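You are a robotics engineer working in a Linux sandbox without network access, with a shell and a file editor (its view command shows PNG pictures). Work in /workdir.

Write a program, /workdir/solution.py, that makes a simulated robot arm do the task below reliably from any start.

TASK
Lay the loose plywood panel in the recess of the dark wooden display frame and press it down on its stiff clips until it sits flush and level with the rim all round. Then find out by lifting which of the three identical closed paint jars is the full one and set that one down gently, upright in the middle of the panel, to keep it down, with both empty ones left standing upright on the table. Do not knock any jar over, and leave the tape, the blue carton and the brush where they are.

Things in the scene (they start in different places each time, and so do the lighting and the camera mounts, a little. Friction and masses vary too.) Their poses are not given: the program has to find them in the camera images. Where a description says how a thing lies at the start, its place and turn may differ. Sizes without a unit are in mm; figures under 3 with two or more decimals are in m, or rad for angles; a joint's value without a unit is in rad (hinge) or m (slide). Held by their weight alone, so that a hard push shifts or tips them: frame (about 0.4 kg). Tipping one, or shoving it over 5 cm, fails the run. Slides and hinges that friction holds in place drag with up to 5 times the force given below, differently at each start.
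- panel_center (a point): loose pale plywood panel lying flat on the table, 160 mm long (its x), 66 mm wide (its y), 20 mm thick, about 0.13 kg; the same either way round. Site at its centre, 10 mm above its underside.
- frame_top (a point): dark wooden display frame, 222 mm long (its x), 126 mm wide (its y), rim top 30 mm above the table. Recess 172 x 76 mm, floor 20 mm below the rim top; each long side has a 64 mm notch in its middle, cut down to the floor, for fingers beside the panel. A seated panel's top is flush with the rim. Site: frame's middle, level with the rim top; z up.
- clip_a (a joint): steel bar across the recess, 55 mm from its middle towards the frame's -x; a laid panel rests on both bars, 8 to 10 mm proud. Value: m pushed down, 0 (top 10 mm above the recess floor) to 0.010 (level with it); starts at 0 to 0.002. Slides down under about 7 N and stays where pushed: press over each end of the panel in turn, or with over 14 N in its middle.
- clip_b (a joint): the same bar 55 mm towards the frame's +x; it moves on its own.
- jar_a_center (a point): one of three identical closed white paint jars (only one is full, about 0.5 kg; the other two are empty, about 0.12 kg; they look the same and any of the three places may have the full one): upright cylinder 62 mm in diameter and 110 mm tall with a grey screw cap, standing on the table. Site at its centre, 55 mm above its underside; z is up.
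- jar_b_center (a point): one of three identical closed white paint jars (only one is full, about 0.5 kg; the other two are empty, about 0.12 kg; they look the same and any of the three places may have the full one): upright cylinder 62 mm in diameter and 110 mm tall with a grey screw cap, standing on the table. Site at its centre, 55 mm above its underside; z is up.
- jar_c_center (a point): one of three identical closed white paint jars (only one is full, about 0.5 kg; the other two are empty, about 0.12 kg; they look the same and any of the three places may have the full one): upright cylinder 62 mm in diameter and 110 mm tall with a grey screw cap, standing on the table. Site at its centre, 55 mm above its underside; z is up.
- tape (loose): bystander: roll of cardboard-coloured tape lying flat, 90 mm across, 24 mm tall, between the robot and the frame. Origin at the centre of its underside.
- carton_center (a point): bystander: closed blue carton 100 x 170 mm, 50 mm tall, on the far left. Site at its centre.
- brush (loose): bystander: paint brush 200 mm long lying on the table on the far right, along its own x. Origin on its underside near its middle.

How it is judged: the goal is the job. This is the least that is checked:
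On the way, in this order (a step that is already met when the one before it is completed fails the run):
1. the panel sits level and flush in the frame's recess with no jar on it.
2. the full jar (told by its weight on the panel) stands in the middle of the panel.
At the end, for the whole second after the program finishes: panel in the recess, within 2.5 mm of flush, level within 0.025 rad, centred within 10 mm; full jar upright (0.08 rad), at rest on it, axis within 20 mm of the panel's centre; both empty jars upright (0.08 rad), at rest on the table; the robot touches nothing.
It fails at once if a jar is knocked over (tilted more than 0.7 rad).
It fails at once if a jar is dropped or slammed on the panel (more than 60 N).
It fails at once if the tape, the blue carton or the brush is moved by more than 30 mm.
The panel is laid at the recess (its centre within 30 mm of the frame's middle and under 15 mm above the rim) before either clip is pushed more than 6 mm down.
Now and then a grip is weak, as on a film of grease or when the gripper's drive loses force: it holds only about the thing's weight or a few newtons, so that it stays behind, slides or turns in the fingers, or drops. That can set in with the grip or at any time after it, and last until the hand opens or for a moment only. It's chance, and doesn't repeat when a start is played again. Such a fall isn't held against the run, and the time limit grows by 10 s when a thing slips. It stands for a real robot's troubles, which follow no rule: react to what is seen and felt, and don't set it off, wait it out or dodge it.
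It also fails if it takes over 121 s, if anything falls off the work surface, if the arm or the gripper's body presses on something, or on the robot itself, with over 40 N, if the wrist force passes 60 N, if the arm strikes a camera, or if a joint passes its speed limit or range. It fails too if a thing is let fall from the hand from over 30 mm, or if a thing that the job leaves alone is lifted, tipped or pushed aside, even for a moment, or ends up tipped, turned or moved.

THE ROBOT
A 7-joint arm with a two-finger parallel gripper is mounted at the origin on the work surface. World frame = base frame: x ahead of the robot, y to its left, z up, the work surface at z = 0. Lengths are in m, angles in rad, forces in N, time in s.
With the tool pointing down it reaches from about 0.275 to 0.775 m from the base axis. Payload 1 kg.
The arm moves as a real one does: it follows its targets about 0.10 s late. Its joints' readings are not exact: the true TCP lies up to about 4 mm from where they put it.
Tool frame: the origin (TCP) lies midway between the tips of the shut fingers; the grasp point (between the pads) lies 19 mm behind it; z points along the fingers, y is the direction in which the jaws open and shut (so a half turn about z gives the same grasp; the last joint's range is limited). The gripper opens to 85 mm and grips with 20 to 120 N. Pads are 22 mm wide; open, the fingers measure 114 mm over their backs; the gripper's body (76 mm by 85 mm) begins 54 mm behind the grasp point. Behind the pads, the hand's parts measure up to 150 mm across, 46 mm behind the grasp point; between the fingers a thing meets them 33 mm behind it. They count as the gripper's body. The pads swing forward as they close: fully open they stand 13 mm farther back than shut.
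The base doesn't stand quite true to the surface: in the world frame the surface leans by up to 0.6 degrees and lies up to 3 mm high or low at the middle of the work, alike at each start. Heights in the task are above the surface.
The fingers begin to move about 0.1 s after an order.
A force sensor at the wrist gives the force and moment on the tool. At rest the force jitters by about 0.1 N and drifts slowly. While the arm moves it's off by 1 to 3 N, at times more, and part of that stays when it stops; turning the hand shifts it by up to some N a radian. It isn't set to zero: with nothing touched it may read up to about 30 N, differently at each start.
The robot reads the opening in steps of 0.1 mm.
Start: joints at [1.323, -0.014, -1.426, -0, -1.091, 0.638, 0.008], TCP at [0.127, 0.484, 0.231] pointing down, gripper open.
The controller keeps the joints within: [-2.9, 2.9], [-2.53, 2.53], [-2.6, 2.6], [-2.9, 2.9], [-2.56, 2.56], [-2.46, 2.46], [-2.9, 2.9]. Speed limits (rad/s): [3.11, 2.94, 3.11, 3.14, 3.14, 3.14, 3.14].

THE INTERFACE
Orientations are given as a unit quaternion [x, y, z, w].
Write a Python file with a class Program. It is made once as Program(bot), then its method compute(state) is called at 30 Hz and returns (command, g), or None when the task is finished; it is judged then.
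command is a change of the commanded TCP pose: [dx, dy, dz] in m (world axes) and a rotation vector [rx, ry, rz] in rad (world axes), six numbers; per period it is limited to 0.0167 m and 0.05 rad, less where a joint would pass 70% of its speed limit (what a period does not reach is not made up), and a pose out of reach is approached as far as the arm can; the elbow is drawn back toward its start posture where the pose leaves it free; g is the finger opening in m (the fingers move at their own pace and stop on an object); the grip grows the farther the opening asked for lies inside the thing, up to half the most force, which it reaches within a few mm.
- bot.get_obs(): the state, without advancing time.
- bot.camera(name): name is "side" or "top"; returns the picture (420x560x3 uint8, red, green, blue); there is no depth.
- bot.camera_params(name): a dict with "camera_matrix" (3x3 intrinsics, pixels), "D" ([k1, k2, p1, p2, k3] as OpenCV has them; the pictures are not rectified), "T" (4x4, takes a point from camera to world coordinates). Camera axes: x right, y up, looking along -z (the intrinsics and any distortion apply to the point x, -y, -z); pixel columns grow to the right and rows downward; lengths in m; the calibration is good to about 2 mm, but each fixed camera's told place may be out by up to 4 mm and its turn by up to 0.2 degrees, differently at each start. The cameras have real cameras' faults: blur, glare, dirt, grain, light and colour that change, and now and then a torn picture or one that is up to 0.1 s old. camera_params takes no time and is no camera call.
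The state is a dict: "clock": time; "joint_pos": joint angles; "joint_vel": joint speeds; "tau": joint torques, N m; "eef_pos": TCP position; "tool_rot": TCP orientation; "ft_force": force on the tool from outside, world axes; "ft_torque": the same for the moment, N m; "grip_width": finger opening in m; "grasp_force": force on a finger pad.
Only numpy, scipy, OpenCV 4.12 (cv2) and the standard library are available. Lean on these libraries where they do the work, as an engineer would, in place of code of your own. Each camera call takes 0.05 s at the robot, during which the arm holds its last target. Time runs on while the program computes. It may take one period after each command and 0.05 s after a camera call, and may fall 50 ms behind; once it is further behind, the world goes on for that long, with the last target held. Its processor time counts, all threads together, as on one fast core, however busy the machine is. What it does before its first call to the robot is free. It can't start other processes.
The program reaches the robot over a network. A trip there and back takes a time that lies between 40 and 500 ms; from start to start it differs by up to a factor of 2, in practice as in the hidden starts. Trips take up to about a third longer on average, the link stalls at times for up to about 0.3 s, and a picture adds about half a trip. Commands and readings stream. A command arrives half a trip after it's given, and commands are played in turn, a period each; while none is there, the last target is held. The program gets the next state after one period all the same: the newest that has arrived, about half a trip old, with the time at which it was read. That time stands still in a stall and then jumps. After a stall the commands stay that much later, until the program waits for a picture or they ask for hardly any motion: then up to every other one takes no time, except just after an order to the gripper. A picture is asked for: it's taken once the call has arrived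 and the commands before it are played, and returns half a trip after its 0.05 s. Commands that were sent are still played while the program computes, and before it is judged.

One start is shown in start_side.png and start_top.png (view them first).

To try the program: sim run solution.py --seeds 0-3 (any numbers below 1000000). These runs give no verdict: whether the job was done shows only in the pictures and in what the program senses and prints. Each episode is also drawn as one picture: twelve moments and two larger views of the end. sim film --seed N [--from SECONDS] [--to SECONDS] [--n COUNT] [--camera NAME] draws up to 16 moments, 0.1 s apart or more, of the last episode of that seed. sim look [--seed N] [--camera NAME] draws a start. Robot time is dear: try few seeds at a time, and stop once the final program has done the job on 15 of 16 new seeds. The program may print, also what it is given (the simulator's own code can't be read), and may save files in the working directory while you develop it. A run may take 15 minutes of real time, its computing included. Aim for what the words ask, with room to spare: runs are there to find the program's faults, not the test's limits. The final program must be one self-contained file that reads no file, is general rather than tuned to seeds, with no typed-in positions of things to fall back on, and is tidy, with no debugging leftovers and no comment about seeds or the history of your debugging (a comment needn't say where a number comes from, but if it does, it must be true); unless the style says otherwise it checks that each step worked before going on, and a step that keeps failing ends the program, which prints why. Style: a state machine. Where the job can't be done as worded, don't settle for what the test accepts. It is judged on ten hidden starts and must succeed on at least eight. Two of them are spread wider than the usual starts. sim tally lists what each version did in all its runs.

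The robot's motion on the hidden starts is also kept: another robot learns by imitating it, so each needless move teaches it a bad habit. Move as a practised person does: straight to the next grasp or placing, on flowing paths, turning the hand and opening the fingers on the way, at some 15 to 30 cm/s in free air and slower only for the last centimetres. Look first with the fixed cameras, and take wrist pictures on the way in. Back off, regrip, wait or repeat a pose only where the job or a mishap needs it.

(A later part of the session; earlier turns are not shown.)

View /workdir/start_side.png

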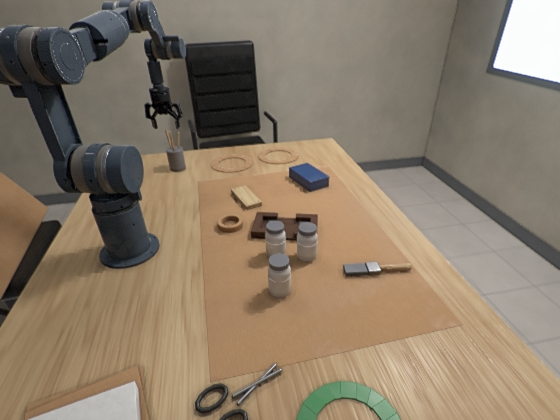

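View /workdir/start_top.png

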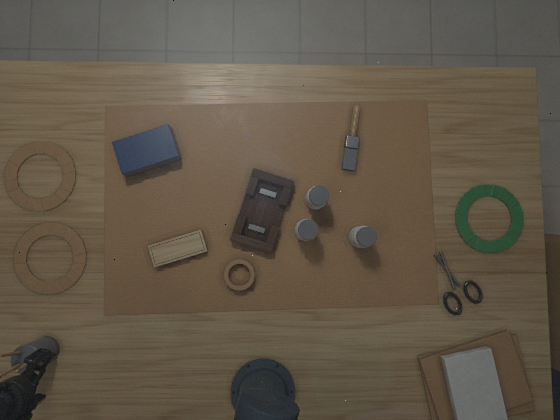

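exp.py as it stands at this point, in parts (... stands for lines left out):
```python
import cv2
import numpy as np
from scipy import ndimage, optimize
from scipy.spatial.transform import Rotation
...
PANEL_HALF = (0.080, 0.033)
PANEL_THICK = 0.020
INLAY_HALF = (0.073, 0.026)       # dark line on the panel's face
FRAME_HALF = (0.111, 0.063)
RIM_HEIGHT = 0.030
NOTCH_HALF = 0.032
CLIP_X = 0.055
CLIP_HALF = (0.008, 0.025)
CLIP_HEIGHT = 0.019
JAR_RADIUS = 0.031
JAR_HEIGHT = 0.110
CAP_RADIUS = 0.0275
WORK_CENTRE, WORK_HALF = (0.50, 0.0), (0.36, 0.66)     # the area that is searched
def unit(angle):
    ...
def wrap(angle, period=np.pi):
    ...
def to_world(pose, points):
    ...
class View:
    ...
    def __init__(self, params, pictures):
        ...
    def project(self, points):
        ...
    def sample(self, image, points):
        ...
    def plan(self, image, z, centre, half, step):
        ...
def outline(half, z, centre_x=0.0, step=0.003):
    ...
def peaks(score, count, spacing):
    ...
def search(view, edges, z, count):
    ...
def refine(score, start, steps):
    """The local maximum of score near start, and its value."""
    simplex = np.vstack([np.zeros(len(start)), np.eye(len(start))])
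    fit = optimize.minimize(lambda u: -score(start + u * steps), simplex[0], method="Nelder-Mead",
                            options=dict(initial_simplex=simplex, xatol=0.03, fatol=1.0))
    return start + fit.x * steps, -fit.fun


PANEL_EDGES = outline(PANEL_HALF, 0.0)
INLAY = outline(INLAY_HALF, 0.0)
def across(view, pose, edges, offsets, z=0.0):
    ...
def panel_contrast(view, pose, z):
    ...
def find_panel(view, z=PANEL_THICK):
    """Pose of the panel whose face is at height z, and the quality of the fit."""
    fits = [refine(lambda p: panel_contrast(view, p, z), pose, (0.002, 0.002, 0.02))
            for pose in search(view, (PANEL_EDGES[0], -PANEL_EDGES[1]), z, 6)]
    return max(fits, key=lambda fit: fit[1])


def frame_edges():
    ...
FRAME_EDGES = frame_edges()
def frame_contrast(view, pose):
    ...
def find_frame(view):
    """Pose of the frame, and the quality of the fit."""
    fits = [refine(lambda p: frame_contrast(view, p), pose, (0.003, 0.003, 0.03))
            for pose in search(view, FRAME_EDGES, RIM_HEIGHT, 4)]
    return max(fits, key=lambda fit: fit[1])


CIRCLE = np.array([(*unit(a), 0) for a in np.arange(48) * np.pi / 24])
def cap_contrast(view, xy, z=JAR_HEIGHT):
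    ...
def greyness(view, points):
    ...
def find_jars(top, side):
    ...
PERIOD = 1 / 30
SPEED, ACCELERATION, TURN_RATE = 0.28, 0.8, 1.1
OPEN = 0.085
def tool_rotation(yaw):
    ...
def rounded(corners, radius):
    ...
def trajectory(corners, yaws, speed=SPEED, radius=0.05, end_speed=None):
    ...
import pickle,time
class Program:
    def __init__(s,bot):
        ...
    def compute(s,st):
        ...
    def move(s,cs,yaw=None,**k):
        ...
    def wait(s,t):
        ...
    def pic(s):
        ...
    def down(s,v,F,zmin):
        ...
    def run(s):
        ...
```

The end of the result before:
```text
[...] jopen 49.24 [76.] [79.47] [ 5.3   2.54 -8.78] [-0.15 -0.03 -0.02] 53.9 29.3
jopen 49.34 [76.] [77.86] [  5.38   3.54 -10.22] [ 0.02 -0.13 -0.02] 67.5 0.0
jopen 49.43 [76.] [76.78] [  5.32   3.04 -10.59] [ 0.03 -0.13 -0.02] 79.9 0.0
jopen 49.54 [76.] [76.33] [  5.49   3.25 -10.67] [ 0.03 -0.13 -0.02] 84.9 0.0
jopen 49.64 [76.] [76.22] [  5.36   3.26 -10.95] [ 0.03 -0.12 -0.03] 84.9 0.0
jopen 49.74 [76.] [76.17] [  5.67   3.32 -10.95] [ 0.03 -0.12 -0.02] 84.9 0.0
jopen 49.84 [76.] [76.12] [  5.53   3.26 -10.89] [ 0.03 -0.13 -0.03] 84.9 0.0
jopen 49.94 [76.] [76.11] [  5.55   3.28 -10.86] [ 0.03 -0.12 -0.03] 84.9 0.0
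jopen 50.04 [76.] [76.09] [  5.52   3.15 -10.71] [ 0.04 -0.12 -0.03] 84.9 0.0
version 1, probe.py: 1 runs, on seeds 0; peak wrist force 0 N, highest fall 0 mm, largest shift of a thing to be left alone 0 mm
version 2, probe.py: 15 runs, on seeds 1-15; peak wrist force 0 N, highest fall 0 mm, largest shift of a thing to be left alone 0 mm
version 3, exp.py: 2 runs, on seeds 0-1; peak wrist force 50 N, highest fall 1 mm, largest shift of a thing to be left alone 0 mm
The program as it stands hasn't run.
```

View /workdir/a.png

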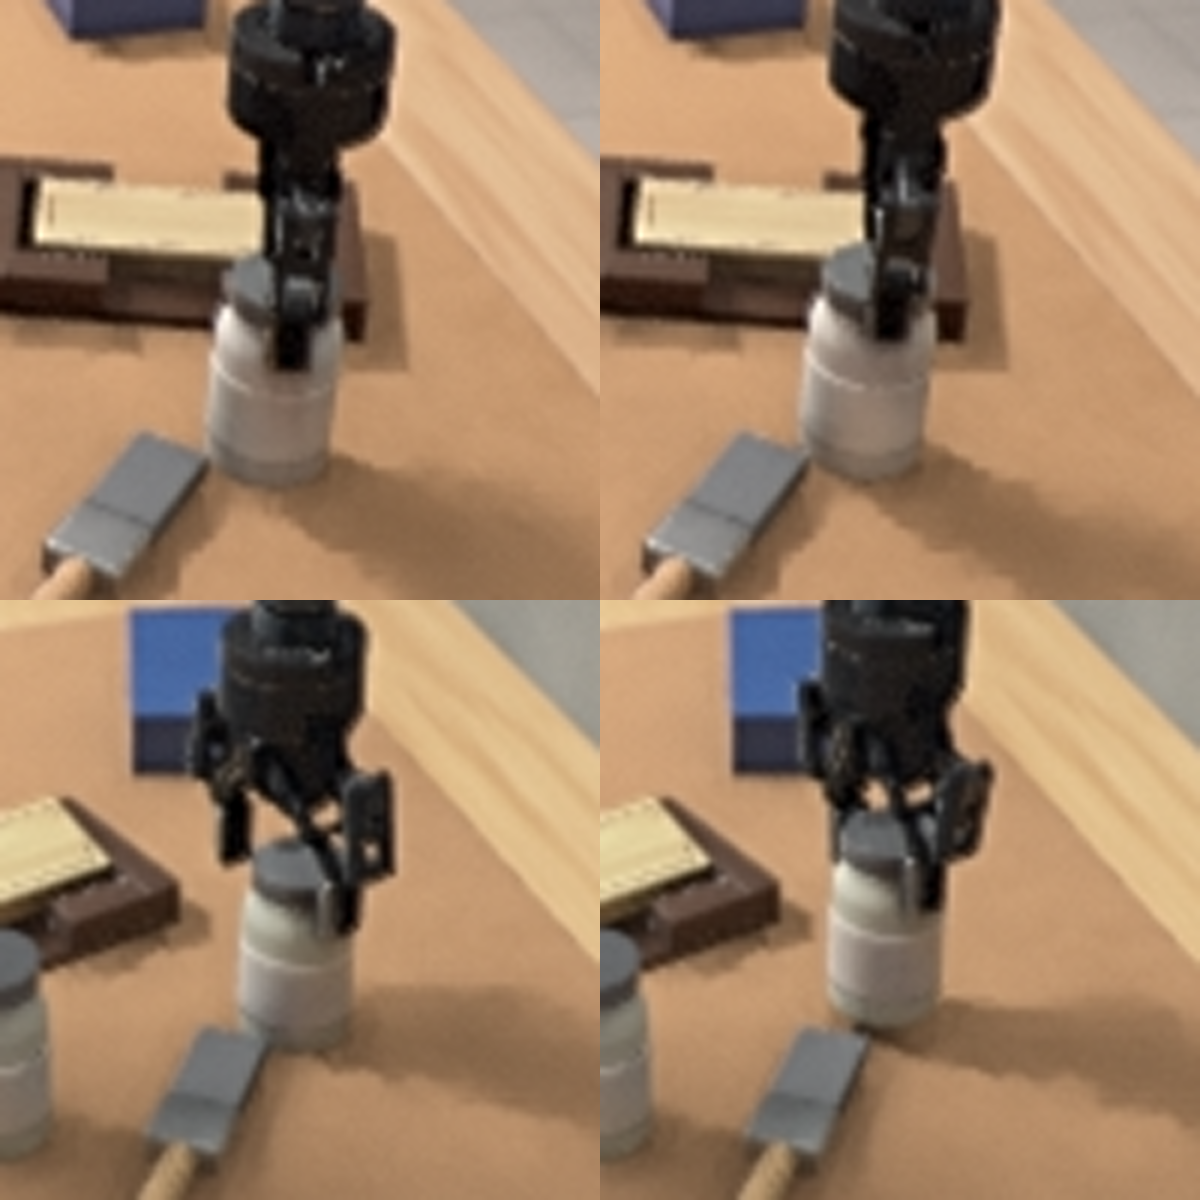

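```bash
cd /workdir; cat > solution.py <<'E'
"""Seat a plywood panel in its frame, find the full paint jar by weight and stand it on the panel.

Program is a state machine. Each state is a generator that yields once per control period and
returns the next state:

    survey -> pick_panel -> sight_panel -> lay_panel -> press_panel
           -> pick_jar -> weigh_jar -> return_jar (empty: on to the next jar)
                                    -> place_jar (full) -> check_jar

A panel or jar that is lost on the way is looked for again in refind_panel or refind_jar.
Lengths are in m, angles in rad, forces in N; a pose on the table is (x, y, yaw).
"""
from collections import Counter, deque

import cv2
import numpy as np
from scipy import ndimage, optimize
from scipy.spatial.transform import Rotation

cv2.setNumThreads(1)

# The things.
PANEL_HALF = (0.080, 0.033)
PANEL_THICK = 0.020
INLAY_HALF = (0.0728, 0.026)        # the dark line on the panel's face
FRAME_HALF = (0.111, 0.063)
RIM_HEIGHT = 0.030
NOTCH_HALF = 0.032
CLIP_X = 0.055
CLIP_HALF = (0.008, 0.025)
CLIP_HEIGHT = 0.019
JAR_RADIUS = 0.031
JAR_HEIGHT = 0.110
CAP_RADIUS = 0.0275
FULL_WEIGHT = 2.8                   # between an empty jar's 1.2 N and a full one's 4.9 N

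# The robot.
PERIOD = 1 / 30
SPEED, ACCELERATION, TURN_RATE = 0.28, 0.8, 1.2
OPEN = 0.085
FINGERS_HALF = (0.016, 0.062)       # footprint of the open fingers
WRIST_RANGE = 2.5                   # of the hand's yaw, either side of pointing away from the base
REACH = (0.30, 0.76)
SENSOR_HEIGHT = 0.18                # force sensor above the TCP
STIFFNESS = (5000, 8500)            # N/m, softest and stiffest, of the arm pushing down

# The job.
WORK_CENTRE, WORK_HALF = (0.50, 0.0), (0.36, 0.66)      # the area that is searched
PANEL_GRIP = 0.002                  # TCP above the underside of what is gripped
JAR_GRIP = 0.063
PANEL_CARRY = 0.070                 # underside above the table
JAR_CARRY = 0.050
JAR_LIFT = 0.020
ABOVE_JARS = 0.130
SIGHT_Y = (0.22, 0.30)              # the top camera sees under the arm from this far left: just, and well
PRESS_X = 0.053
PRESS_FORCE = 41.0                  # more than the stiffest clip takes
MAX_ENTRIES = 4                     # a state entered more often than this for one thing has failed


def unit(angle):
    return np.array([np.cos(angle), np.sin(angle)])


def azimuth(point):
    return np.arctan2(point[1], point[0])


def wrap(angle):
    """The smallest turn that is the same as this one for a thing that is alike either way round."""
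    return (angle + np.pi / 2) % np.pi - np.pi / 2


def to_world(pose, points):
    """World coordinates of points (..., 3) that are given relative to a pose."""
    c, s = unit(pose[2])
    return points @ np.array([[c, s, 0], [-s, c, 0], [0, 0, 1]]) + (pose[0], pose[1], 0)


def to_local(pose, xy):
    """Coordinates relative to a pose of world points (..., 2)."""
    c, s = unit(pose[2])
    return (np.asarray(xy) - pose[:2]) @ np.array([[c, -s], [s, c]])


def gap(pose, half, points):
    """Distance from a rectangle to the nearest of the points; 0 if one lies inside."""
    return np.linalg.norm((abs(to_local(np.asarray(pose), points)) - half).clip(0), axis=-1).min()


# ------------------------------------------------------------------ perception

class View:
    """What one camera saw, undistorted, as two maps: log brightness and log blue-to-red ratio."""

    def __init__(self, params, pictures):
        k = np.asarray(params["camera_matrix"], float)
        rgb = np.median(np.array(pictures, np.float32), axis=0)
        rgb = cv2.undistort(rgb, k, np.asarray(params["D"], float)) + 8.0
        self.matrix = k @ np.diag([1, -1, -1]) @ np.linalg.inv(params["T"])[:3]
        self.light = cv2.GaussianBlur(np.log(rgb @ np.float32([0.3, 0.55, 0.15])), (0, 0), 0.5)
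        self.blue = cv2.GaussianBlur(np.log(rgb[..., 2] / rgb[..., 0]), (0, 0), 0.8)
        self.blue -= np.median(self.plan(self.blue, 0.0, 0.01, (0.25, 0.45)))

    def project(self, points):
        p = points @ self.matrix[:, :3].T + self.matrix[:, 3]
        return p[..., :2] / p[..., 2:]

    def sample(self, image, points):
        pixels = self.project(points)
        return ndimage.map_coordinates(image, [pixels[..., 1], pixels[..., 0]], order=1, mode="nearest")

    def plan(self, image, z, step, half=WORK_HALF):
        """The work area as if it lay at height z: columns along x, rows along y."""
        x, y = np.subtract(WORK_CENTRE, half)
        grid = np.array([[step, 0, x], [0, step, y], [0, 0, z], [0, 0, 1]])
        size = tuple(int(2 * h / step) + 1 for h in half)
        return cv2.warpPerspective(image, self.matrix @ grid, size, borderMode=cv2.BORDER_REPLICATE,
                                   flags=cv2.INTER_LINEAR | cv2.WARP_INVERSE_MAP)


def outline(half, z=0.0, centre_x=0.0, step=0.003):
    """Edges of a level rectangle: points along its sides and their outward normals."""
    points, normals = [], []
    for axis in (0, 1):
        reach = half[1 - axis] - 0.002
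        for along in np.linspace(-reach, reach, int(2 * reach / step) + 1):
            for sign in (-1, 1):
                point, normal = np.array([centre_x, 0, z]), np.zeros(3)
                point[axis] += sign * half[axis]
                point[1 - axis] += along
                normal[axis] = sign
                points.append(point)
                normals.append(normal)
    return np.array(points), np.array(normals)


def frame_edges():
    """Edges of the frame's rim and of its clips, with the normals towards the brighter side."""
    points, normals = outline(FRAME_HALF, RIM_HEIGHT)
    rim = abs(points[:, 0]) > NOTCH_HALF
    clips = [outline(CLIP_HALF, CLIP_HEIGHT, x, 0.002) for x in (-CLIP_X, CLIP_X)]
    return (np.vstack([points[rim]] + [clip[0] for clip in clips]),
            np.vstack([normals[rim]] + [-clip[1] for clip in clips]))


PANEL_EDGES, INLAY_EDGES, FRAME_EDGES = outline(PANEL_HALF), outline(INLAY_HALF), frame_edges()
CIRCLE = np.array([(*unit(a), 0) for a in np.arange(48) * np.pi / 24])
JAR_FRONT = np.array([(x, 0, z) for x in (-0.018, 0, 0.018) for z in np.linspace(0.02, 0.10, 5)])


def probes(pose, edges, offsets, z=0.0):
    """World points at each of the offsets along the edges' normals."""
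    points, normals = edges
    return to_world(pose, points + (0, 0, z) + np.reshape(offsets, (-1, 1, 1)) * normals)


def peaks(score, count, spacing):
    """Column and row of the highest local maxima."""
    rows, cols = np.nonzero(score == ndimage.maximum_filter(score, spacing))
    best = np.argsort(-score[rows, cols])[:count]
    return np.column_stack([cols[best], rows[best]])


def search(view, edges, z, count):
    """Rough poses, anywhere in the work area, at which the picture brightens along the edges' normals."""
    step, yaws = 0.004, np.arange(45) * np.pi / 45
    gy, gx = np.gradient(cv2.GaussianBlur(view.plan(view.light, z, step), (0, 0), 0.8))
    slope = np.dstack([gx, gy]) / (np.hypot(gx, gy)[..., None] + 0.04)
    points, normals = edges
    n = int(np.hypot(*points[:, :2].T).max() / step) + 1
    scores = []
    for yaw in yaws:
        cols, rows = np.rint(to_world((0, 0, yaw), points)[:, :2].T / step).astype(int) + n
        pattern = np.zeros((2 * n + 1, 2 * n + 1, 2), np.float32)
        np.add.at(pattern, (rows, cols), to_world((0, 0, yaw), normals)[:, :2])
        scores.append(cv2.matchTemplate(slope, pattern, cv2.TM_CCORR))
    scores = np.array(scores)
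    corner = np.subtract(WORK_CENTRE, WORK_HALF) + n * step
    return [np.array([*(corner + cell * step), yaws[scores[:, cell[1], cell[0]].argmax()]])
            for cell in peaks(scores.max(axis=0), count, 5)]


def refine(score, start, steps):
    """The local maximum of score near start, and its value."""
    simplex = np.vstack([np.zeros(len(start)), np.eye(len(start))])
    fit = optimize.minimize(lambda u: -score(start + u * steps), simplex[0], method="Nelder-Mead",
                            options=dict(initial_simplex=simplex, xatol=0.03, fatol=1.0))
    return start + fit.x * steps, -fit.fun


def panel_contrast(view, pose, z):
    """How well a bright face with a dark inlay line shows at this pose and height.

    Stretches that the blue-grey arm covers count for nothing.
    """
    def in_sight(points):
        return np.clip((0.45 - view.sample(view.blue, points).max(axis=0)) / 0.1, 0, 1)

    edge, inlay = probes(pose, PANEL_EDGES, (-0.002, 0.002), z), probes(pose, INLAY_EDGES, (-0.0035, 0, 0.0035), z)
    inside, outside = view.sample(view.light, edge)
    inner, line, outer = view.sample(view.light, inlay)
    return (0.7 * np.mean(in_sight(edge) * np.tanh((inside - outside) / 0.3))
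            + 0.3 * np.mean(in_sight(inlay) * np.tanh((np.minimum(inner, outer) - line) / 0.12)))


def find_panel(view, z):
    """Pose of the panel whose face is at height z, and the quality of the fit."""
    fits = [refine(lambda pose: panel_contrast(view, pose, z), start, (0.002, 0.002, 0.02))
            for start in search(view, (PANEL_EDGES[0], -PANEL_EDGES[1]), z, 6)]
    return max(fits, key=lambda fit: fit[1])


def find_held_panel(view, hand, z):
    """How far from the hand's pose the panel in it appears, and the quality of the fit."""
    def score(shift):
        return panel_contrast(view, (*(hand[:2] + shift), hand[2]), z)

    shifts = np.mgrid[-6:7, -6:7].reshape(2, -1).T * 0.002
    return refine(score, max(shifts, key=score), (0.001, 0.001))


def find_frame(view):
    """Pose of the frame, and the quality of the fit."""
    def contrast(pose):
        dark, bright = view.sample(view.light, probes(pose, FRAME_EDGES, (-0.002, 0.002)))
        return np.tanh((bright - dark) / 0.8).mean()

    fits = [refine(contrast, start, (0.003, 0.003, 0.03)) for start in search(view, FRAME_EDGES, RIM_HEIGHT, 4)]
    return max(fits, key=lambda fit: fit[1])


def greyness(view, points):
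    """The share of the points that look grey or white, rather than brown or strongly blue."""
    blue = view.sample(view.blue, points)
    return float(np.mean(np.clip(blue / 0.2, 0, 1) * np.clip((1.2 - blue) / 0.2, 0, 1)))


def fit_jar(top, side, start, base):
    """Place near start of an upright jar standing at height base, and the quality of the fit."""
    def cap_edge(xy):
        points = (*xy, base + JAR_HEIGHT) + (CAP_RADIUS + np.array([-0.002, 0.002]))[:, None, None] * CIRCLE
        blue, light = top.sample(top.blue, points), top.sample(top.light, points)
        return np.tanh(np.hypot(np.maximum(blue[0] - blue[1], 0) / 0.25, (light[0] - light[1]) / 0.5))

    xy, _ = refine(lambda p: cap_edge(p).mean(), start, (0.002, 0.002))
    weaker_half = np.sort(cap_edge(xy))[:len(CIRCLE) // 2].mean()
    cap = (*xy, base + JAR_HEIGHT) + 0.8 * CAP_RADIUS * CIRCLE
    return xy, weaker_half * (greyness(top, cap) * greyness(side, JAR_FRONT + (*xy, base))) ** 2


def find_jars(top, side, base=0.0):
    """Places of upright jars standing at height base, each with the quality of its fit, best first."""
    step = 0.003
    blue, light = (top.plan(image, base + JAR_HEIGHT, step) for image in (top.blue, top.light))
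    x, y = np.mgrid[-12:13, -12:13][::-1] * step
    r = np.hypot(x, y).clip(step)
    ring = np.exp(-((r - CAP_RADIUS) / step) ** 2) / r ** 2
    roundness = np.zeros_like(blue)
    for image in (blue / 0.25, light / 0.5):
        gy, gx = np.gradient(image)
        size = np.hypot(gx, gy) + 0.25
        for product, kernel in ((gx * gx, x * x), (gy * gy, y * y), (2 * gx * gy, x * y)):
            roundness += cv2.filter2D(product / size ** 2, -1, ring * kernel)
    grey = cv2.filter2D(np.clip(blue, 0, 0.5) * (blue < 1.1), -1, np.float32(r < CAP_RADIUS - step))
    fits = [fit_jar(top, side, np.subtract(WORK_CENTRE, WORK_HALF) + cell * step, base)
            for cell in peaks(roundness * grey, 14, 9)]
    jars = []
    for xy, quality in sorted(fits, key=lambda fit: -fit[1]):
        if all(np.linalg.norm(xy - other) > 1.9 * JAR_RADIUS for other, _ in jars):
            jars.append((xy, quality))
    return jars


# ------------------------------------------------------------------ planning

def rounded(corners, radius):
    """Path lengths and points, about 1 mm apart, along a polyline with its corners rounded off."""
    corners = np.array(corners, float)
    corners = corners[np.r_[True, np.linalg.norm(np.diff(corners, axis=0), axis=1) > 1e-6]]
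    t = np.linspace(0, 1, 24)[:, None]
    points = [corners[0]]
    for before, corner, after in zip(corners, corners[1:], corners[2:]):
        a, b = (corner + (p - corner) * min(0.5, radius / np.linalg.norm(p - corner)) for p in (before, after))
        points.extend((1 - t) ** 2 * a + 2 * t * (1 - t) * corner + t ** 2 * b)
    points = np.array(points + [corners[-1]])
    length = np.r_[0, np.cumsum(np.linalg.norm(np.diff(points, axis=0), axis=1))]
    s = np.linspace(0, length[-1], int(length[-1] / 0.001) + 3)
    return s, np.column_stack([np.interp(s, length, column) for column in points.T])


def trajectory(corners, yaws, speed, end_speed, turn_above):
    """Rows (x, y, z, yaw), one per period. The hand turns where the path is higher than turn_above."""
    s, points = rounded(corners, 0.05)
    ds = max(s[1], 1e-9)
    free = np.cumsum(np.r_[0, points[1:, 2] >= min(turn_above, points[1:, 2].max())])
    u = free / free[-1]
    yaw = yaws[0] + (yaws[1] - yaws[0]) * u * u * (3 - 2 * u)
    bend = np.linalg.norm(np.gradient(np.gradient(points, ds, axis=0), ds, axis=0), axis=1)
    v = np.minimum(speed, TURN_RATE / (abs(np.gradient(yaw, ds)) + 1e-9))
    v = np.minimum(v, np.sqrt(2 * ACCELERATION / (abs(ndimage.uniform_filter1d(bend, 7)) + 1e-6)))
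    v = np.where(s > s[-1] - 0.012, np.minimum(v, end_speed), v)
    v[0] = v[-1] = 0
    gain = 2 * ACCELERATION * s
    v = np.sqrt(np.minimum(np.minimum.accumulate(v ** 2 - gain) + gain,
                           np.minimum.accumulate((v ** 2 + gain)[::-1])[::-1] - gain).clip(0))
    time = np.r_[0, np.cumsum(2 * ds / (v[1:] + v[:-1] + 1e-6))]
    ticks = np.linspace(0, time[-1], int(time[-1] / PERIOD) + 2)[1:]
    return np.column_stack([np.interp(ticks, time, column) for column in (*points.T, yaw)])


def wrist_allows(yaw, *places):
    return all(abs(yaw - azimuth(place)) < WRIST_RANGE for place in places)


def panel_yaws(yaw, panel, frame):
    """The hand's yaws for gripping and for laying the panel that take the least turning."""
    options = [(grip, grip + wrap(frame[2] - grip) + half_turn)
               for grip in wrap(panel[2]) + np.pi * np.arange(-1, 2) for half_turn in np.pi * np.arange(-1, 2)]
    return min((o for o in options if wrist_allows(o[0], panel) and wrist_allows(o[1], panel, frame)),
               key=lambda o: abs(o[0] - yaw) + abs(o[1] - o[0]))


def jar_yaw(yaw, jar, others, frame):
    """The yaw nearest to the present one at which the open fingers keep clear of the other jars."""
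    def cost(option):
        return 0.004 * abs(option - yaw) - min(gap((*jar, option), FINGERS_HALF, others), JAR_RADIUS + 0.030)

    return min((o for o in yaw + np.linspace(-np.pi, np.pi, 73) if wrist_allows(o, jar, frame)), key=cost)


def route_around(start, goal, jars):
    """Via points of the shortest level way for a carried jar past the others, or None if there is none."""
    def room(point):
        return np.linalg.norm(point[..., None, :2] - jars, axis=-1).min()

    needed = min(2 * JAR_RADIUS + 0.025, room(start) - 0.002, room(goal) - 0.002)
    line = goal - start
    detours = [[start + along * line + aside * unit(azimuth(line) + np.pi / 2)]
               for along in (0.2, 0.35, 0.5, 0.65, 0.8) for aside in np.arange(-0.14, 0.141, 0.02)]
    detours.sort(key=lambda via: np.linalg.norm(via[0] - start) + np.linalg.norm(via[0] - goal))
    for via in [[]] + detours:
        path = rounded([start, *via, goal], 0.05)[1]
        if room(path) >= needed and all(REACH[0] < np.linalg.norm(p) < REACH[1] for p in via):
            return via
    return None


# ------------------------------------------------------------------ the arm

class Arm:
    """The commanded pose of the downward-pointing hand, its latest readings, and motions made of them."""

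    def __init__(self, state):
        self.rotation = Rotation.from_quat(state["tool_rot"])
        self.yaw = azimuth(self.rotation.apply((1, 0, 0)))
        self.target = np.array(state["eef_pos"], float)
        self.sent = self.target.copy()
        self.opening = OPEN
        self.delay = 0.6            # s from a command to the reading of its effect
        self.readings = deque([state], 60)
        self.stale = 0              # periods since the last new reading

    def sense(self, state):
        self.stale = 0 if state["clock"] > self.state["clock"] else self.stale + 1
        if not self.stale:
            self.readings.append(state)

    def command(self):
        rotation = Rotation.from_euler("xz", (np.pi, self.yaw))
        step = np.r_[self.target - self.sent, (rotation * self.rotation.inv()).as_rotvec()]
        self.sent, self.rotation = self.target.copy(), rotation
        return step, self.opening

    @property
    def state(self):
        return self.readings[-1]

    @property
    def position(self):
        return np.asarray(self.state["eef_pos"])

    def recent(self, key, count):
        return np.array([state[key] for state in list(self.readings)[-count:]])

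    def wrench(self, count=1):
        """Force and moment at the wrist, averaged over the latest readings."""
        return np.r_[self.recent("ft_force", count).mean(axis=0), self.recent("ft_torque", count).mean(axis=0)]

    def empty(self):
        """Whether the closed fingers have nothing between them."""
        return self.state["grip_width"] < self.opening + 0.003 and self.state["grasp_force"] < 5

    def wait(self, seconds, until=lambda: False):
        for _ in range(round(seconds / PERIOD)):
            if until():
                return True
            yield
        return False

    def settle(self, count):
        """Wait until the latest readings all show the hand at rest at its target."""
        def at_rest():
            positions = self.recent("eef_pos", count)
            return np.ptp(positions, axis=0).max() < 0.0015 and np.linalg.norm(positions[-1] - self.target) < 0.004

        yield from self.wait(self.delay + 1.2, at_rest)

    def move(self, corners, yaw=None, speed=SPEED, end_speed=SPEED, turn_above=0.0, fingers=None, stop=lambda: False):
        """Flow through the corners; returns False if stop() ended the move.

        fingers = (opening, z) orders that opening once the hand is higher than z.
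        """
        yaws = (self.yaw, self.yaw if yaw is None else yaw)
        step = np.zeros(3)
        for row in trajectory([self.target, *corners], yaws, speed, end_speed, turn_above):
            if stop():
                for share in (0.75, 0.5, 0.25):
                    self.target = self.target + share * step
                    yield
                return False
            step = row[:3] - self.target
            self.target, self.yaw = row[:3], row[3]
            if fingers and row[2] > fingers[1]:
                self.opening = fingers[0]
            yield
        return True

    def feel_down(self, floor, rest, force, limit, speed, done=lambda: True):
        """Descend until the upward force exceeds rest by force and done() holds; False if floor comes first.

        Readings come late, so the target never runs so far ahead of them that a rigid stop
        would push back with more than limit.
        """
        soft, stiff = STIFFNESS
        heights, waited = [self.target[2]], 0.0
        while waited < self.delay + 0.3 and len(heights) < 12 / PERIOD:
            push = self.wrench(2)[2] - rest
            if push > force and self.position[2] < heights[0] + 0.008 and done():
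                return True
            unseen = round(self.delay / PERIOD) + self.stale
            spare = (limit - push) / stiff
            lowest = max(heights[max(0, len(heights) - unseen)] - spare,
                         self.position[2] - max(push, 0) / soft - spare - 0.001, floor)
            z = min(self.target[2], max(self.target[2] - speed * PERIOD, lowest))
            waited += PERIOD * (z <= floor and not self.stale)
            self.target = np.array([*self.target[:2], z])
            heights.append(z)
            yield
        return False

    def grip(self, width):
        """Close on a thing of this width; returns the last reading before the fingers touched it.

        The pads swing forward as they squeeze, so the hand rises a little meanwhile.
        """
        yield from self.wait(0.2)
        self.opening = width - 0.001
        yield from self.wait(0.33)
        for _ in range(7):
            self.opening -= 0.002
            self.target = self.target + (0, 0, 0.0005)
            yield
        yield from self.wait(self.delay + 0.6, lambda: self.state["grasp_force"] > 40 or self.empty())
        free = [state for state in self.readings if state["grip_width"] > width + 0.006][-6:] or [self.state]
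        return free[-1]["eef_pos"][2], np.mean([state["ft_force"][2] for state in free])

    def release(self, opening=OPEN):
        """Stop pushing down and open the fingers; returns whether they let go."""
        self.target = np.array([*self.target[:2], max(self.target[2], self.position[2] - 0.001)])
        self.opening = opening
        held = self.state["grip_width"]
        return (yield from self.wait(self.delay + 1.0, lambda: self.state["grip_width"] > min(held + 0.005, opening - 0.002)))


# ------------------------------------------------------------------ the job

class Failure(Exception):
    """The job can't go on."""


class Program:
    def __init__(self, bot):
        self.bot = bot
        self.arm = None
        self.machine = self.run()
        self.entries = Counter()
        self.home = None            # where the hand started, out of the cameras' way
        self.frame = self.panel = None                  # poses as the top camera sees them
        self.jars = None            # their places, likewise
        self.bias = np.zeros(2)     # place as the camera sees it, less place as the arm reads it
        self.surface = 0.0          # height of the table as the arm reads it
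        self.panel_base = 0.0       # height of what the panel lies on
        self.panel_shift = np.zeros(2)                  # place of the held panel as seen, less the hand's
        self.lay_yaw = 0.0
        self.laid_low = False       # whether the panel was felt to go below the rim
        self.jar = None             # index of the jar being handled
        self.jar_base = 0.0         # height of what that jar stands on
        self.weights = {}
        self.grip_height = 0.0      # TCP above the underside of the thing held, as the arm reads it
        self.grip_width = 0.0
        self.rest = np.zeros(6)     # wrench with nothing touched but the thing held

    def compute(self, state):
        self.arm = self.arm or Arm(state)
        self.arm.sense(state)
        return self.arm.command() if next(self.machine, "finished") is None else None

    def run(self):
        state = self.survey
        try:
            while state:
                key = (state.__name__, self.jar)
                self.entries[key] += 1
                if self.entries[key] > MAX_ENTRIES:
                    raise Failure(f"{state.__name__} keeps failing")
                state = yield from state()
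            print("Done: the panel is seated and the full jar stands on it.")
        except Failure as failure:
            print(f"Stopped: {failure}.")

    def look(self, camera, count=1):
        pictures = [self.bot.camera(camera) for _ in range(count)]
        self.arm.sense(self.bot.get_obs())
        return View(self.bot.camera_params(camera), pictures)

    def retry(self, reason, state):
        print(f"{self.arm.state['clock']:.1f} s: {reason}.")
        return state

    def above(self, place, height):
        """The arm's coordinates of a point over a place that the camera saw."""
        return np.array([*(place[:2] - self.bias), self.surface + height])

    def rise(self, height):
        """The point straight over the hand, at least this high."""
        return np.array([*self.arm.target[:2], max(self.arm.target[2], self.surface + height)])

    def step_aside(self):
        """Open the hand and swing it out of the cameras' way."""
        arm = self.arm
        arm.opening = OPEN
        bearing = min(azimuth(arm.target) + 0.8, azimuth(self.home))
        up = self.rise(ABOVE_JARS + RIM_HEIGHT)
        yield from arm.wait(0.3)
        yield from arm.move([up, (*(0.45 * unit(bearing)), self.home[2])], turn_above=up[2] - 0.02,
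                            yaw=np.clip(arm.yaw, bearing - WRIST_RANGE, bearing + WRIST_RANGE))
        yield from arm.wait(0.2)

    # The panel.

    def survey(self):
        """Find the frame, the panel and the jars, and time the link."""
        arm = self.arm
        self.home = arm.target.copy()
        side = self.look("side")
        start = arm.state["clock"]
        top = self.look("top", 3)
        arm.delay = float(np.clip((arm.state["clock"] - start) / 3 + 0.1, 0.35, 0.9))
        self.frame, frame_quality = find_frame(top)
        self.panel, panel_quality = find_panel(top, PANEL_THICK)
        jars = [xy for xy, quality in find_jars(top, side)[:3] if quality > 0.08]
        yield
        if frame_quality < 0.12 or panel_quality < 0.2 or len(jars) < 3:
            return self.retry("the frame, the panel or a jar isn't seen clearly", self.survey)
        self.jars = np.array(jars)
        return self.pick_panel

    def pick_panel(self):
        arm = self.arm
        yaw, self.lay_yaw = panel_yaws(arm.yaw, self.panel, self.frame)
        grip = self.above(self.panel, self.panel_base + PANEL_GRIP)
        over = grip + (0, 0, 0.11)
        if self.entries["refind_panel", None]:
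            # A panel that fell may lie on something, so feel the way down.
            yield from arm.move([over, grip + (0, 0, 0.025)], yaw, end_speed=0.06, turn_above=over[2] - 0.02)
            yield from arm.settle(3)
            if (yield from arm.feel_down(grip[2], arm.wrench(3)[2], 5, 45, 0.012)):
                yield from arm.move([(*grip[:2], arm.position[2] + 0.008)])
        else:
            yield from arm.move([over, grip], yaw, end_speed=0.07, turn_above=over[2] - 0.03)
        height, _ = yield from arm.grip(2 * PANEL_HALF[1])
        if abs(arm.state["grip_width"] - 2 * PANEL_HALF[1]) > 0.006:
            return self.retry("the panel isn't in the fingers", self.refind_panel)
        self.grip_height = height - self.panel_base
        return self.sight_panel

    def panel_carry_height(self, start, goal):
        """TCP height for carrying the panel: low, unless a jar is in the way."""
        places = np.linspace(start[:2], goal[:2], 20)
        blocked = min(gap((*place, self.lay_yaw), PANEL_HALF, self.jars) for place in places) > JAR_RADIUS + 0.025
        return self.grip_height + (PANEL_CARRY if blocked else ABOVE_JARS)

    def sight_panel(self):
        """Lift and turn the panel, and on the way to the frame see where it is in the hand.

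        Cameras and arm disagree by more than the recess allows; this picture measures by how much.
        """
        arm = self.arm
        start, way = arm.target[:2], self.frame[:2] - self.panel[:2]
        share = np.clip((SIGHT_Y[1] - start[1]) / min(way[1], -1e-3), 0, 0.4)
        place = start + share * way
        place[1] = max(place[1], SIGHT_Y[0])
        z = self.panel_carry_height(start, place)
        if not (yield from arm.move([(*start, z - 0.01), (*place, z)], self.lay_yaw, turn_above=z - 0.035, stop=arm.empty)):
            return self.retry("the panel slipped out", self.refind_panel)
        yield from arm.wait(0.25)
        for _ in range(2):
            top = self.look("top")
            face = arm.position[2] - self.grip_height + PANEL_THICK
            shift, quality = find_held_panel(top, np.array([*arm.position[:2], arm.yaw]), face)
            if arm.empty():
                return self.retry("the panel slipped out", self.refind_panel)
            if quality > 0.06:
                # Gripping centred the panel across, but left the bias along it as an offset in the hand.
                model = np.eye(2) - np.outer(unit(self.lay_yaw), unit(self.panel[2] + np.pi * round(
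                    (self.grip_yaw - self.panel[2]) / np.pi)))
                self.bias += model.T @ np.linalg.solve(model @ model.T + 0.15 * np.eye(2), shift - self.bias)
                self.panel_shift = shift
                break
        else:
            self.panel_shift = self.bias.copy()
        self.rest = arm.wrench()
        return self.lay_panel

    def lay_panel(self):
        """Lower the panel onto the clips; if it meets the rim instead, move away from the touch."""
        arm = self.arm
        place = self.frame[:2] - self.panel_shift
        z = self.panel_carry_height(arm.target, place)
        rim = self.grip_height + RIM_HEIGHT
        corners = [self.rise(z), (*place, z), (*place, rim + 0.005)]
        for _ in range(5):
            if not (yield from arm.move(corners, end_speed=0.05, stop=arm.empty)):
                return self.retry("the panel slipped out", self.refind_panel)
            touched = yield from arm.feel_down(rim - 0.019, self.rest[2], 5, 44, 0.010)
            if arm.empty():
                return self.retry("the panel slipped out", self.refind_panel)
            self.laid_low = touched and arm.position[2] < rim - 0.0055
            if self.laid_low or not touched:
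                break
            yield from arm.wait(0.2)
            force, moment = np.split(arm.wrench(2) - self.rest, 2)
            lever = SENSOR_HEIGHT * force[:2]
            touch = np.array([-moment[1] - lever[0], moment[0] - lever[1]]) / max(force[2], 3)
            touch = to_local(np.array([0, 0, arm.yaw]), touch) / PANEL_HALF
            if abs(touch).max() < 0.45:
                break               # borne in its middle: it has slid down in the fingers and lies on the clips
            print(f"{arm.state['clock']:.1f} s: the panel met the rim; moving it over.")
            away = -0.004 * touch ** 3 / abs(touch ** 3).max()
            move = to_world((0, 0, arm.yaw), np.array([*away, 0]))[:2]
            place, self.bias = place + move, self.bias - move
            corners = [(*arm.target[:2], arm.position[2] + 0.004), (*place, arm.position[2] + 0.004)]
        if not (yield from arm.release(0.078)):
            raise Failure("the fingers don't open")
        return self.press_panel

    def press_panel(self):
        """Press over the clips in turn with the shut fingertips, until both ends are down.

        The end pressed first meets the floor aslant, before its clip is right down, so it is pressed again.
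        """
        arm = self.arm
        ends = [self.frame[:2] + sign * PRESS_X * unit(self.frame[2]) for sign in (-1, 1)]
        start = CLIP_HEIGHT + PANEL_THICK + 0.002 if self.laid_low else RIM_HEIGHT + PANEL_THICK + 0.004
        travel, bottoms = start + 0.016, []
        rest = None

        def still():
            return np.ptp(arm.recent("eef_pos", 6)[:, 2]) < 0.0004

        for turn in range(5):
            end = ends[turn % 2]
            clear = self.rise(max(travel, ABOVE_JARS * (np.linalg.norm(arm.target[:2] - self.frame[:2]) > 0.1)))
            yield from arm.move([clear, (*self.above(end, 0)[:2], clear[2]), self.above(end, start)],
                                arm.yaw + wrap(self.frame[2] - arm.yaw), end_speed=0.08,
                                fingers=(0.0, clear[2] - 0.016))
            if rest is None:
                rest = np.median(arm.recent("ft_force", 12)[:, 2])
            pressed = yield from arm.feel_down(self.surface + 0.008, rest, PRESS_FORCE, PRESS_FORCE + 7, 0.009, still)
            bottoms.append(arm.position[2] - self.surface)
            if not pressed or abs(bottoms[-1] - RIM_HEIGHT + 0.002) > 0.010:
                return self.retry("the panel doesn't go down into the recess", self.refind_panel)
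            if turn >= 2 and abs(bottoms[-1] - bottoms[-2]) < 0.002:
                self.surface += np.mean(bottoms[-2:]) - RIM_HEIGHT + 0.001
                return self.next_jar()
            start = bottoms[-1] + (0.010 if turn == 0 else 0.003)
            travel = start + 0.010
        return self.retry("the panel doesn't sit level", self.refind_panel)

    def refind_panel(self):
        yield from self.step_aside()
        top = self.look("top", 3)
        frame, quality = find_frame(top)
        if quality > 0.25:
            self.frame = frame
        self.panel, quality = find_panel(top, PANEL_THICK)
        self.panel_base = 0.0
        if gap(self.frame, FRAME_HALF, self.panel[None, :2]) < 0.01:
            self.panel_base = RIM_HEIGHT - 0.004
            self.panel, quality = find_panel(top, self.panel_base + PANEL_THICK)
        if quality < 0.2:
            return self.retry("the panel isn't seen", self.refind_panel)
        along, across = abs(to_local(self.frame, self.panel[:2]))
        askew = PANEL_HALF[0] * abs(wrap(self.panel[2] - self.frame[2]))
        if along < 0.0065 and across + askew < 0.0055 and not self.entries["press_panel", None]:
            self.laid_low = False
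            return self.press_panel
        return self.pick_panel

    # The jars.

    def next_jar(self):
        """Choose the nearest jar not yet weighed."""
        left = [i for i in range(3) if i not in self.weights]
        if not left:
            print(f"No jar felt full: {sorted(self.weights.values())}; weighing them again.")
            self.weights.clear()
            return self.next_jar()
        self.jar = min(left, key=lambda i: np.linalg.norm(self.jars[i] - self.arm.target[:2]))
        return self.pick_jar

    def other_jars(self):
        return np.delete(self.jars, self.jar, axis=0)

    def jar_slipped(self):
        """Whether the fingers have slid from the jar's body to its narrower cap, or off it."""
        return self.arm.state["grip_width"] < self.grip_width - 0.002

    def pick_jar(self):
        arm = self.arm
        place = self.jars[self.jar]
        grip = self.above(place, self.jar_base + JAR_GRIP)
        if np.linalg.norm(grip[:2] - arm.target[:2]) < 0.005:
            yield from arm.move([grip], end_speed=0.07)
        else:
            up = self.rise(self.jar_base + ABOVE_JARS)
            yaw = jar_yaw(arm.yaw, place, self.other_jars(), self.frame)
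            yield from arm.move([up, (*grip[:2], self.surface + self.jar_base + ABOVE_JARS), grip], yaw, end_speed=0.07,
                                turn_above=self.surface + self.jar_base + JAR_HEIGHT, fingers=(OPEN, up[2] - 0.07))
        height, self.rest[2] = yield from arm.grip(2 * JAR_RADIUS)
        self.grip_height = height - self.surface - self.jar_base
        self.grip_width = arm.state["grip_width"]
        if abs(self.grip_width - 2 * JAR_RADIUS) > 0.007:
            return self.retry("the jar isn't in the fingers", self.refind_jar)
        return self.weigh_jar

    def held_at(self, place, height):
        """The hand's position when the held jar's underside is at this height over an arm's place."""
        return np.array([*place[:2], self.surface + self.grip_height + height])

    def weigh_jar(self):
        arm = self.arm
        yield from arm.move([self.held_at(arm.target, self.jar_base + JAR_LIFT)], speed=0.08)
        yield from arm.settle(7)
        if arm.empty():
            return self.retry("the jar slipped out", self.refind_jar)
        loaded = arm.wrench(7)
        weight, self.rest = self.rest[2] - loaded[2], loaded
        if self.jar_slipped():
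            return self.retry("the jar slid in the fingers", self.return_jar)
        self.weights[self.jar] = round(float(weight), 2)
        return self.place_jar if weight > FULL_WEIGHT else self.return_jar

    def return_jar(self):
        """Stand the jar back. Its weighing counts only if it proves to have been off the table."""
        arm = self.arm
        stood = self.held_at(arm.target, self.jar_base)
        if not self.jar_slipped():
            yield from arm.move([stood + (0, 0, 0.008)], speed=0.06)
        touched = yield from arm.feel_down(stood[2] - 0.005, self.rest[2], 3.5, 40, 0.009)
        hung = touched and arm.position[2] < stood[2] + 0.007 and not self.jar_slipped()
        if arm.empty():
            return self.retry("the jar slipped out", self.refind_jar)
        if not (yield from arm.release()):
            raise Failure("the fingers don't open")
        if hung and self.jar in self.weights:
            return self.next_jar()
        self.weights.pop(self.jar, None)
        return self.retry("gripping the jar again", self.pick_jar)

    def place_jar(self):
        """Carry the full jar low, past the others, and set it down on the middle of the panel."""
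        arm = self.arm
        start, goal = arm.target[:2], self.frame[:2] - self.bias
        via = route_around(start, goal, self.other_jars() - self.bias)
        height = ABOVE_JARS if via is None else JAR_CARRY
        level = [self.held_at(place, height) for place in (start, *(via or []), goal)]
        seat = self.held_at(goal, RIM_HEIGHT)
        if not (yield from arm.move([*level, seat + (0, 0, 0.008)], speed=0.22, end_speed=0.04, stop=self.jar_slipped)):
            yield from arm.move([self.held_at(arm.target, height + 0.035)], stop=arm.empty)
            yield from arm.move([(*goal, arm.target[2])], speed=0.15, stop=arm.empty)
        touched = not arm.empty() and (yield from arm.feel_down(seat[2] - 0.007, self.rest[2], 4, 36, 0.007))
        if arm.empty():
            return self.retry("the jar slipped out", self.refind_jar)
        if not (yield from arm.release()):
            raise Failure("the fingers don't open")
        yield from arm.move([self.rise(RIM_HEIGHT + ABOVE_JARS)])
        return self.check_jar if touched else self.retry("the jar wasn't felt to land", self.refind_jar)

    def check_jar(self):
        yield
        if greyness(self.look("side"), JAR_FRONT + (*self.frame[:2], RIM_HEIGHT)) > 0.6:
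            return None
        return self.retry("the jar isn't seen on the panel", self.refind_jar)

    def refind_jar(self):
        yield from self.step_aside()
        top, side = self.look("top", 3), self.look("side")
        found = [(quality, base, xy) for base in (0.0, RIM_HEIGHT) for xy, quality in find_jars(top, side, base)
                 if (gap(self.frame, FRAME_HALF, xy[None]) == 0) == (base > 0) and quality > 0.15
                 and np.linalg.norm(self.other_jars() - xy, axis=1).min() > 1.5 * JAR_RADIUS]
        if not found:
            return self.retry("the jar isn't seen standing upright", self.refind_jar)
        _, self.jar_base, self.jars[self.jar] = max(found, key=lambda jar: jar[0])
        full = self.weights.get(self.jar, 0) > FULL_WEIGHT
        if full and np.linalg.norm(self.jars[self.jar] - self.frame[:2]) < 0.010:
            return None
        self.weights.pop(self.jar, None)
        return self.pick_jar
E
python3 - <<'E'
s=open('/workdir/solution.py').read()
s=s.replace("""unit(self.panel[2] + np.pi * round(
                    (self.grip_yaw - self.panel[2]) / np.pi)))""","unit(grip_yaw))")
s=s.replace("start, way = arm.target[:2], self.frame[:2] - self.panel[:2]","start, grip_yaw, way = arm.target[:2], arm.yaw, self.frame[:2] - self.panel[:2]")
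s=s.replace("blocked = min(gap","clear = min(gap").replace("PANEL_CARRY if blocked","PANEL_CARRY if clear")
open('/workdir/solution.py','w').write(s)
E
cat > dev.py <<'E'

import pickle as _pk
_Base=Program
class _Bot:
    def __init__(s,b): s.b=b;s.pics=[]
    def camera(s,n):
        p=s.b.camera(n);s.pics.append((n,p,s.b.get_obs(),s.owner.cur));return p
    def __getattr__(s,k): return getattr(s.b,k)
class Program(_Base):
    def __init__(s,bot):
        b=_Bot(bot);b.owner=s;s.log=[];s.cur=''
        for n in 'survey pick_panel sight_panel lay_panel press_panel refind_panel pick_jar weigh_jar return_jar place_jar check_jar refind_jar'.split():
            def mk(n,f):
                def g():
                    s.cur=n;r=yield from f()
                    a=s.arm;x=''
                    if n=='survey': s.f0=s.frame.copy();s.j0=s.jars.copy();x=f'{s.frame.round(3)} {s.panel.round(3)} delay {a.delay:.2f}'
                    if n=='sight_panel': x=f'shift {(s.panel_shift*1e3).round(1)} bias {(s.bias*1e3).round(1)}'
                    if n=='lay_panel': x=f'low {s.laid_low}'
                    if n=='press_panel': x=f'surface {s.surface*1e3:.1f}'
                    if n in('pick_jar','pick_panel'): x=f'w {a.state["grip_width"]*1e3:.1f} h {s.grip_height*1e3:.1f}'
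                    if n=='weigh_jar': x=f'{s.weights} w {a.state["grip_width"]*1e3:.1f}'
                    s.out.append(f'{n}@{a.state["clock"]:.1f} {x}');return r
                g.__name__=n;return g
            setattr(s,n,mk(n,getattr(s,n)))
        s.out=[];super().__init__(b);s.tail=None
    def compute(s,st):
        if s.tail is None:
            r=super().compute(st)
            if r is not None:
                s.log.append((s.cur,s.arm.target.copy(),s.arm.yaw,s.arm.opening,st));return r
            s.cur='end';s.tail=s.step_aside()
        s.arm.sense(st)
        if next(s.tail,1) is None: return s.arm.command()
        top,side=s.look('top',3),s.look('side')
        p,q=find_panel(top,.03)
        J=[(xy,q) for xy,q in find_jars(top,side,.03) if np.linalg.norm(xy-s.frame[:2])<.05]
        J0=find_jars(top,side)
        print(' | '.join(s.out))
        print('END panel',(to_local(s.f0,p[:2])*1e3).round(1),round(wrap(p[2]-s.f0[2]),3),'jar',[((to_local(p,xy)*1e3).round(1),round(float(q),2)) for xy,q in J[:1]],'others moved',[round(min(np.linalg.norm(j-x) for x,_ in J0)*1e3,1) for j in np.delete(s.j0,s.jar or 0,0)])
        _pk.dump((s.log,s.bot.pics,{n:s.bot.camera_params(n) for n in('top','side')}),open('/workdir/log/r_%03d_%03d.pkl'%(round(s.f0[0]*500)*2,abs(round(s.f0[1]*500))*2),'wb'))
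E
cat > go.sh <<'E'
cat solution.py dev.py $2 > exp.py; sim run exp.py --seeds $1 | grep -v -E 'drawn|printed' | sed 's/peaks (.*): //; s/np.float64//g'
E
bash go.sh 0-2
```

```text
seed 0: ran (36.93 s, 0.89 s of it while the program computed)
  {'wrist_N': 47.79, 'joint_speed': 0.36}
    Done: the panel is seated and the full jar stands on it.
    survey@2.0 [ 0.668 -0.043  2.804] [0.479 0.423 2.018] delay 0.48 | pick_panel@5.0 w 64.5 h 3.2 | sight_panel@8.1 shift [1.7 3.7] bias [2.6 2.8] | lay_panel@12.7 low True | press_panel@22.7 surface -1.0 | pick_jar@25.2 w 59.4 h 64.0 | weigh_jar@26.1 {0: 4.81} w 58.8 | place_jar@30.4  | check_jar@31.0 
    END panel [-1.2 -1.4] 0.006 jar [(array([0.7, 0. ]), 0.55)] others moved [(0.2), (0.1)]
seed 1: ran (45.34 s, 0.87 s of it while the program computed)
  {'wrist_N': 51.46, 'joint_speed': 0.47}
    Done: the panel is seated and the full jar stands on it.
    survey@2.0 [0.499 0.067 0.315] [0.46  0.393 3.088] delay 0.51 | pick_panel@5.2 w 64.5 h 3.2 | sight_panel@6.8 shift [0.5 8.9] bias [-2.   7.1] | lay_panel@10.9 low True | press_panel@20.0 surface 0.2 | pick_jar@22.5 w 59.3 h 64.1 | weigh_jar@23.4 {1: 0.77} w 58.8 | return_jar@25.6  | pick_jar@28.0 w 59.3 h 64.1 | weigh_jar@28.9 {1: 0.77, 2: 1.08} w 58.8 | return_jar@31.2  | pick_jar@34.1 w 59.1 h 64.1 | weigh_jar@35.1 {1: 0.77, 2: 1.08, 0: 5.63} w 58.6 | place_jar@39.2  | check_jar@39.7 
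    END panel [ 3.6 -0.5] 0.004 jar [(array([-3.8,  1.5]), 0.43)] others moved [(0.3), (1.0)]
seed 2: ran (46.88 s, 0.92 s of it while the program computed)
  {'wrist_N': 48.6, 'joint_speed': 0.36}
    25.6 s: the jar slid in the fingers.
    27.3 s: gripping the jar again.
    Done: the panel is seated and the full jar stands on it.
    survey@2.1 [0.598 0.084 2.851] [0.509 0.245 0.268] delay 0.52 | pick_panel@5.5 w 64.5 h 3.2 | sight_panel@7.1 shift [-1.  4.] bias [0.6 3.2] | lay_panel@11.2 low True | press_panel@21.6 surface -0.2 | pick_jar@24.6 w 59.0 h 64.5 | weigh_jar@25.6 {} w 54.5 | return_jar@27.3  | pick_jar@28.5 w 59.4 h 62.2 | weigh_jar@29.4 {2: 1.15} w 58.9 | return_jar@31.7  | pick_jar@34.2 w 59.2 h 64.0 | weigh_jar@35.2 {2: 1.15, 1: 5.24} w 58.6 | place_jar@40.4  | check_jar@41.0 
    END panel [-2.4  0.2] 0.004 jar [(array([ 1. , -1.6]), 0.38)] others moved [(0.3), (0.6)]
3 run
```

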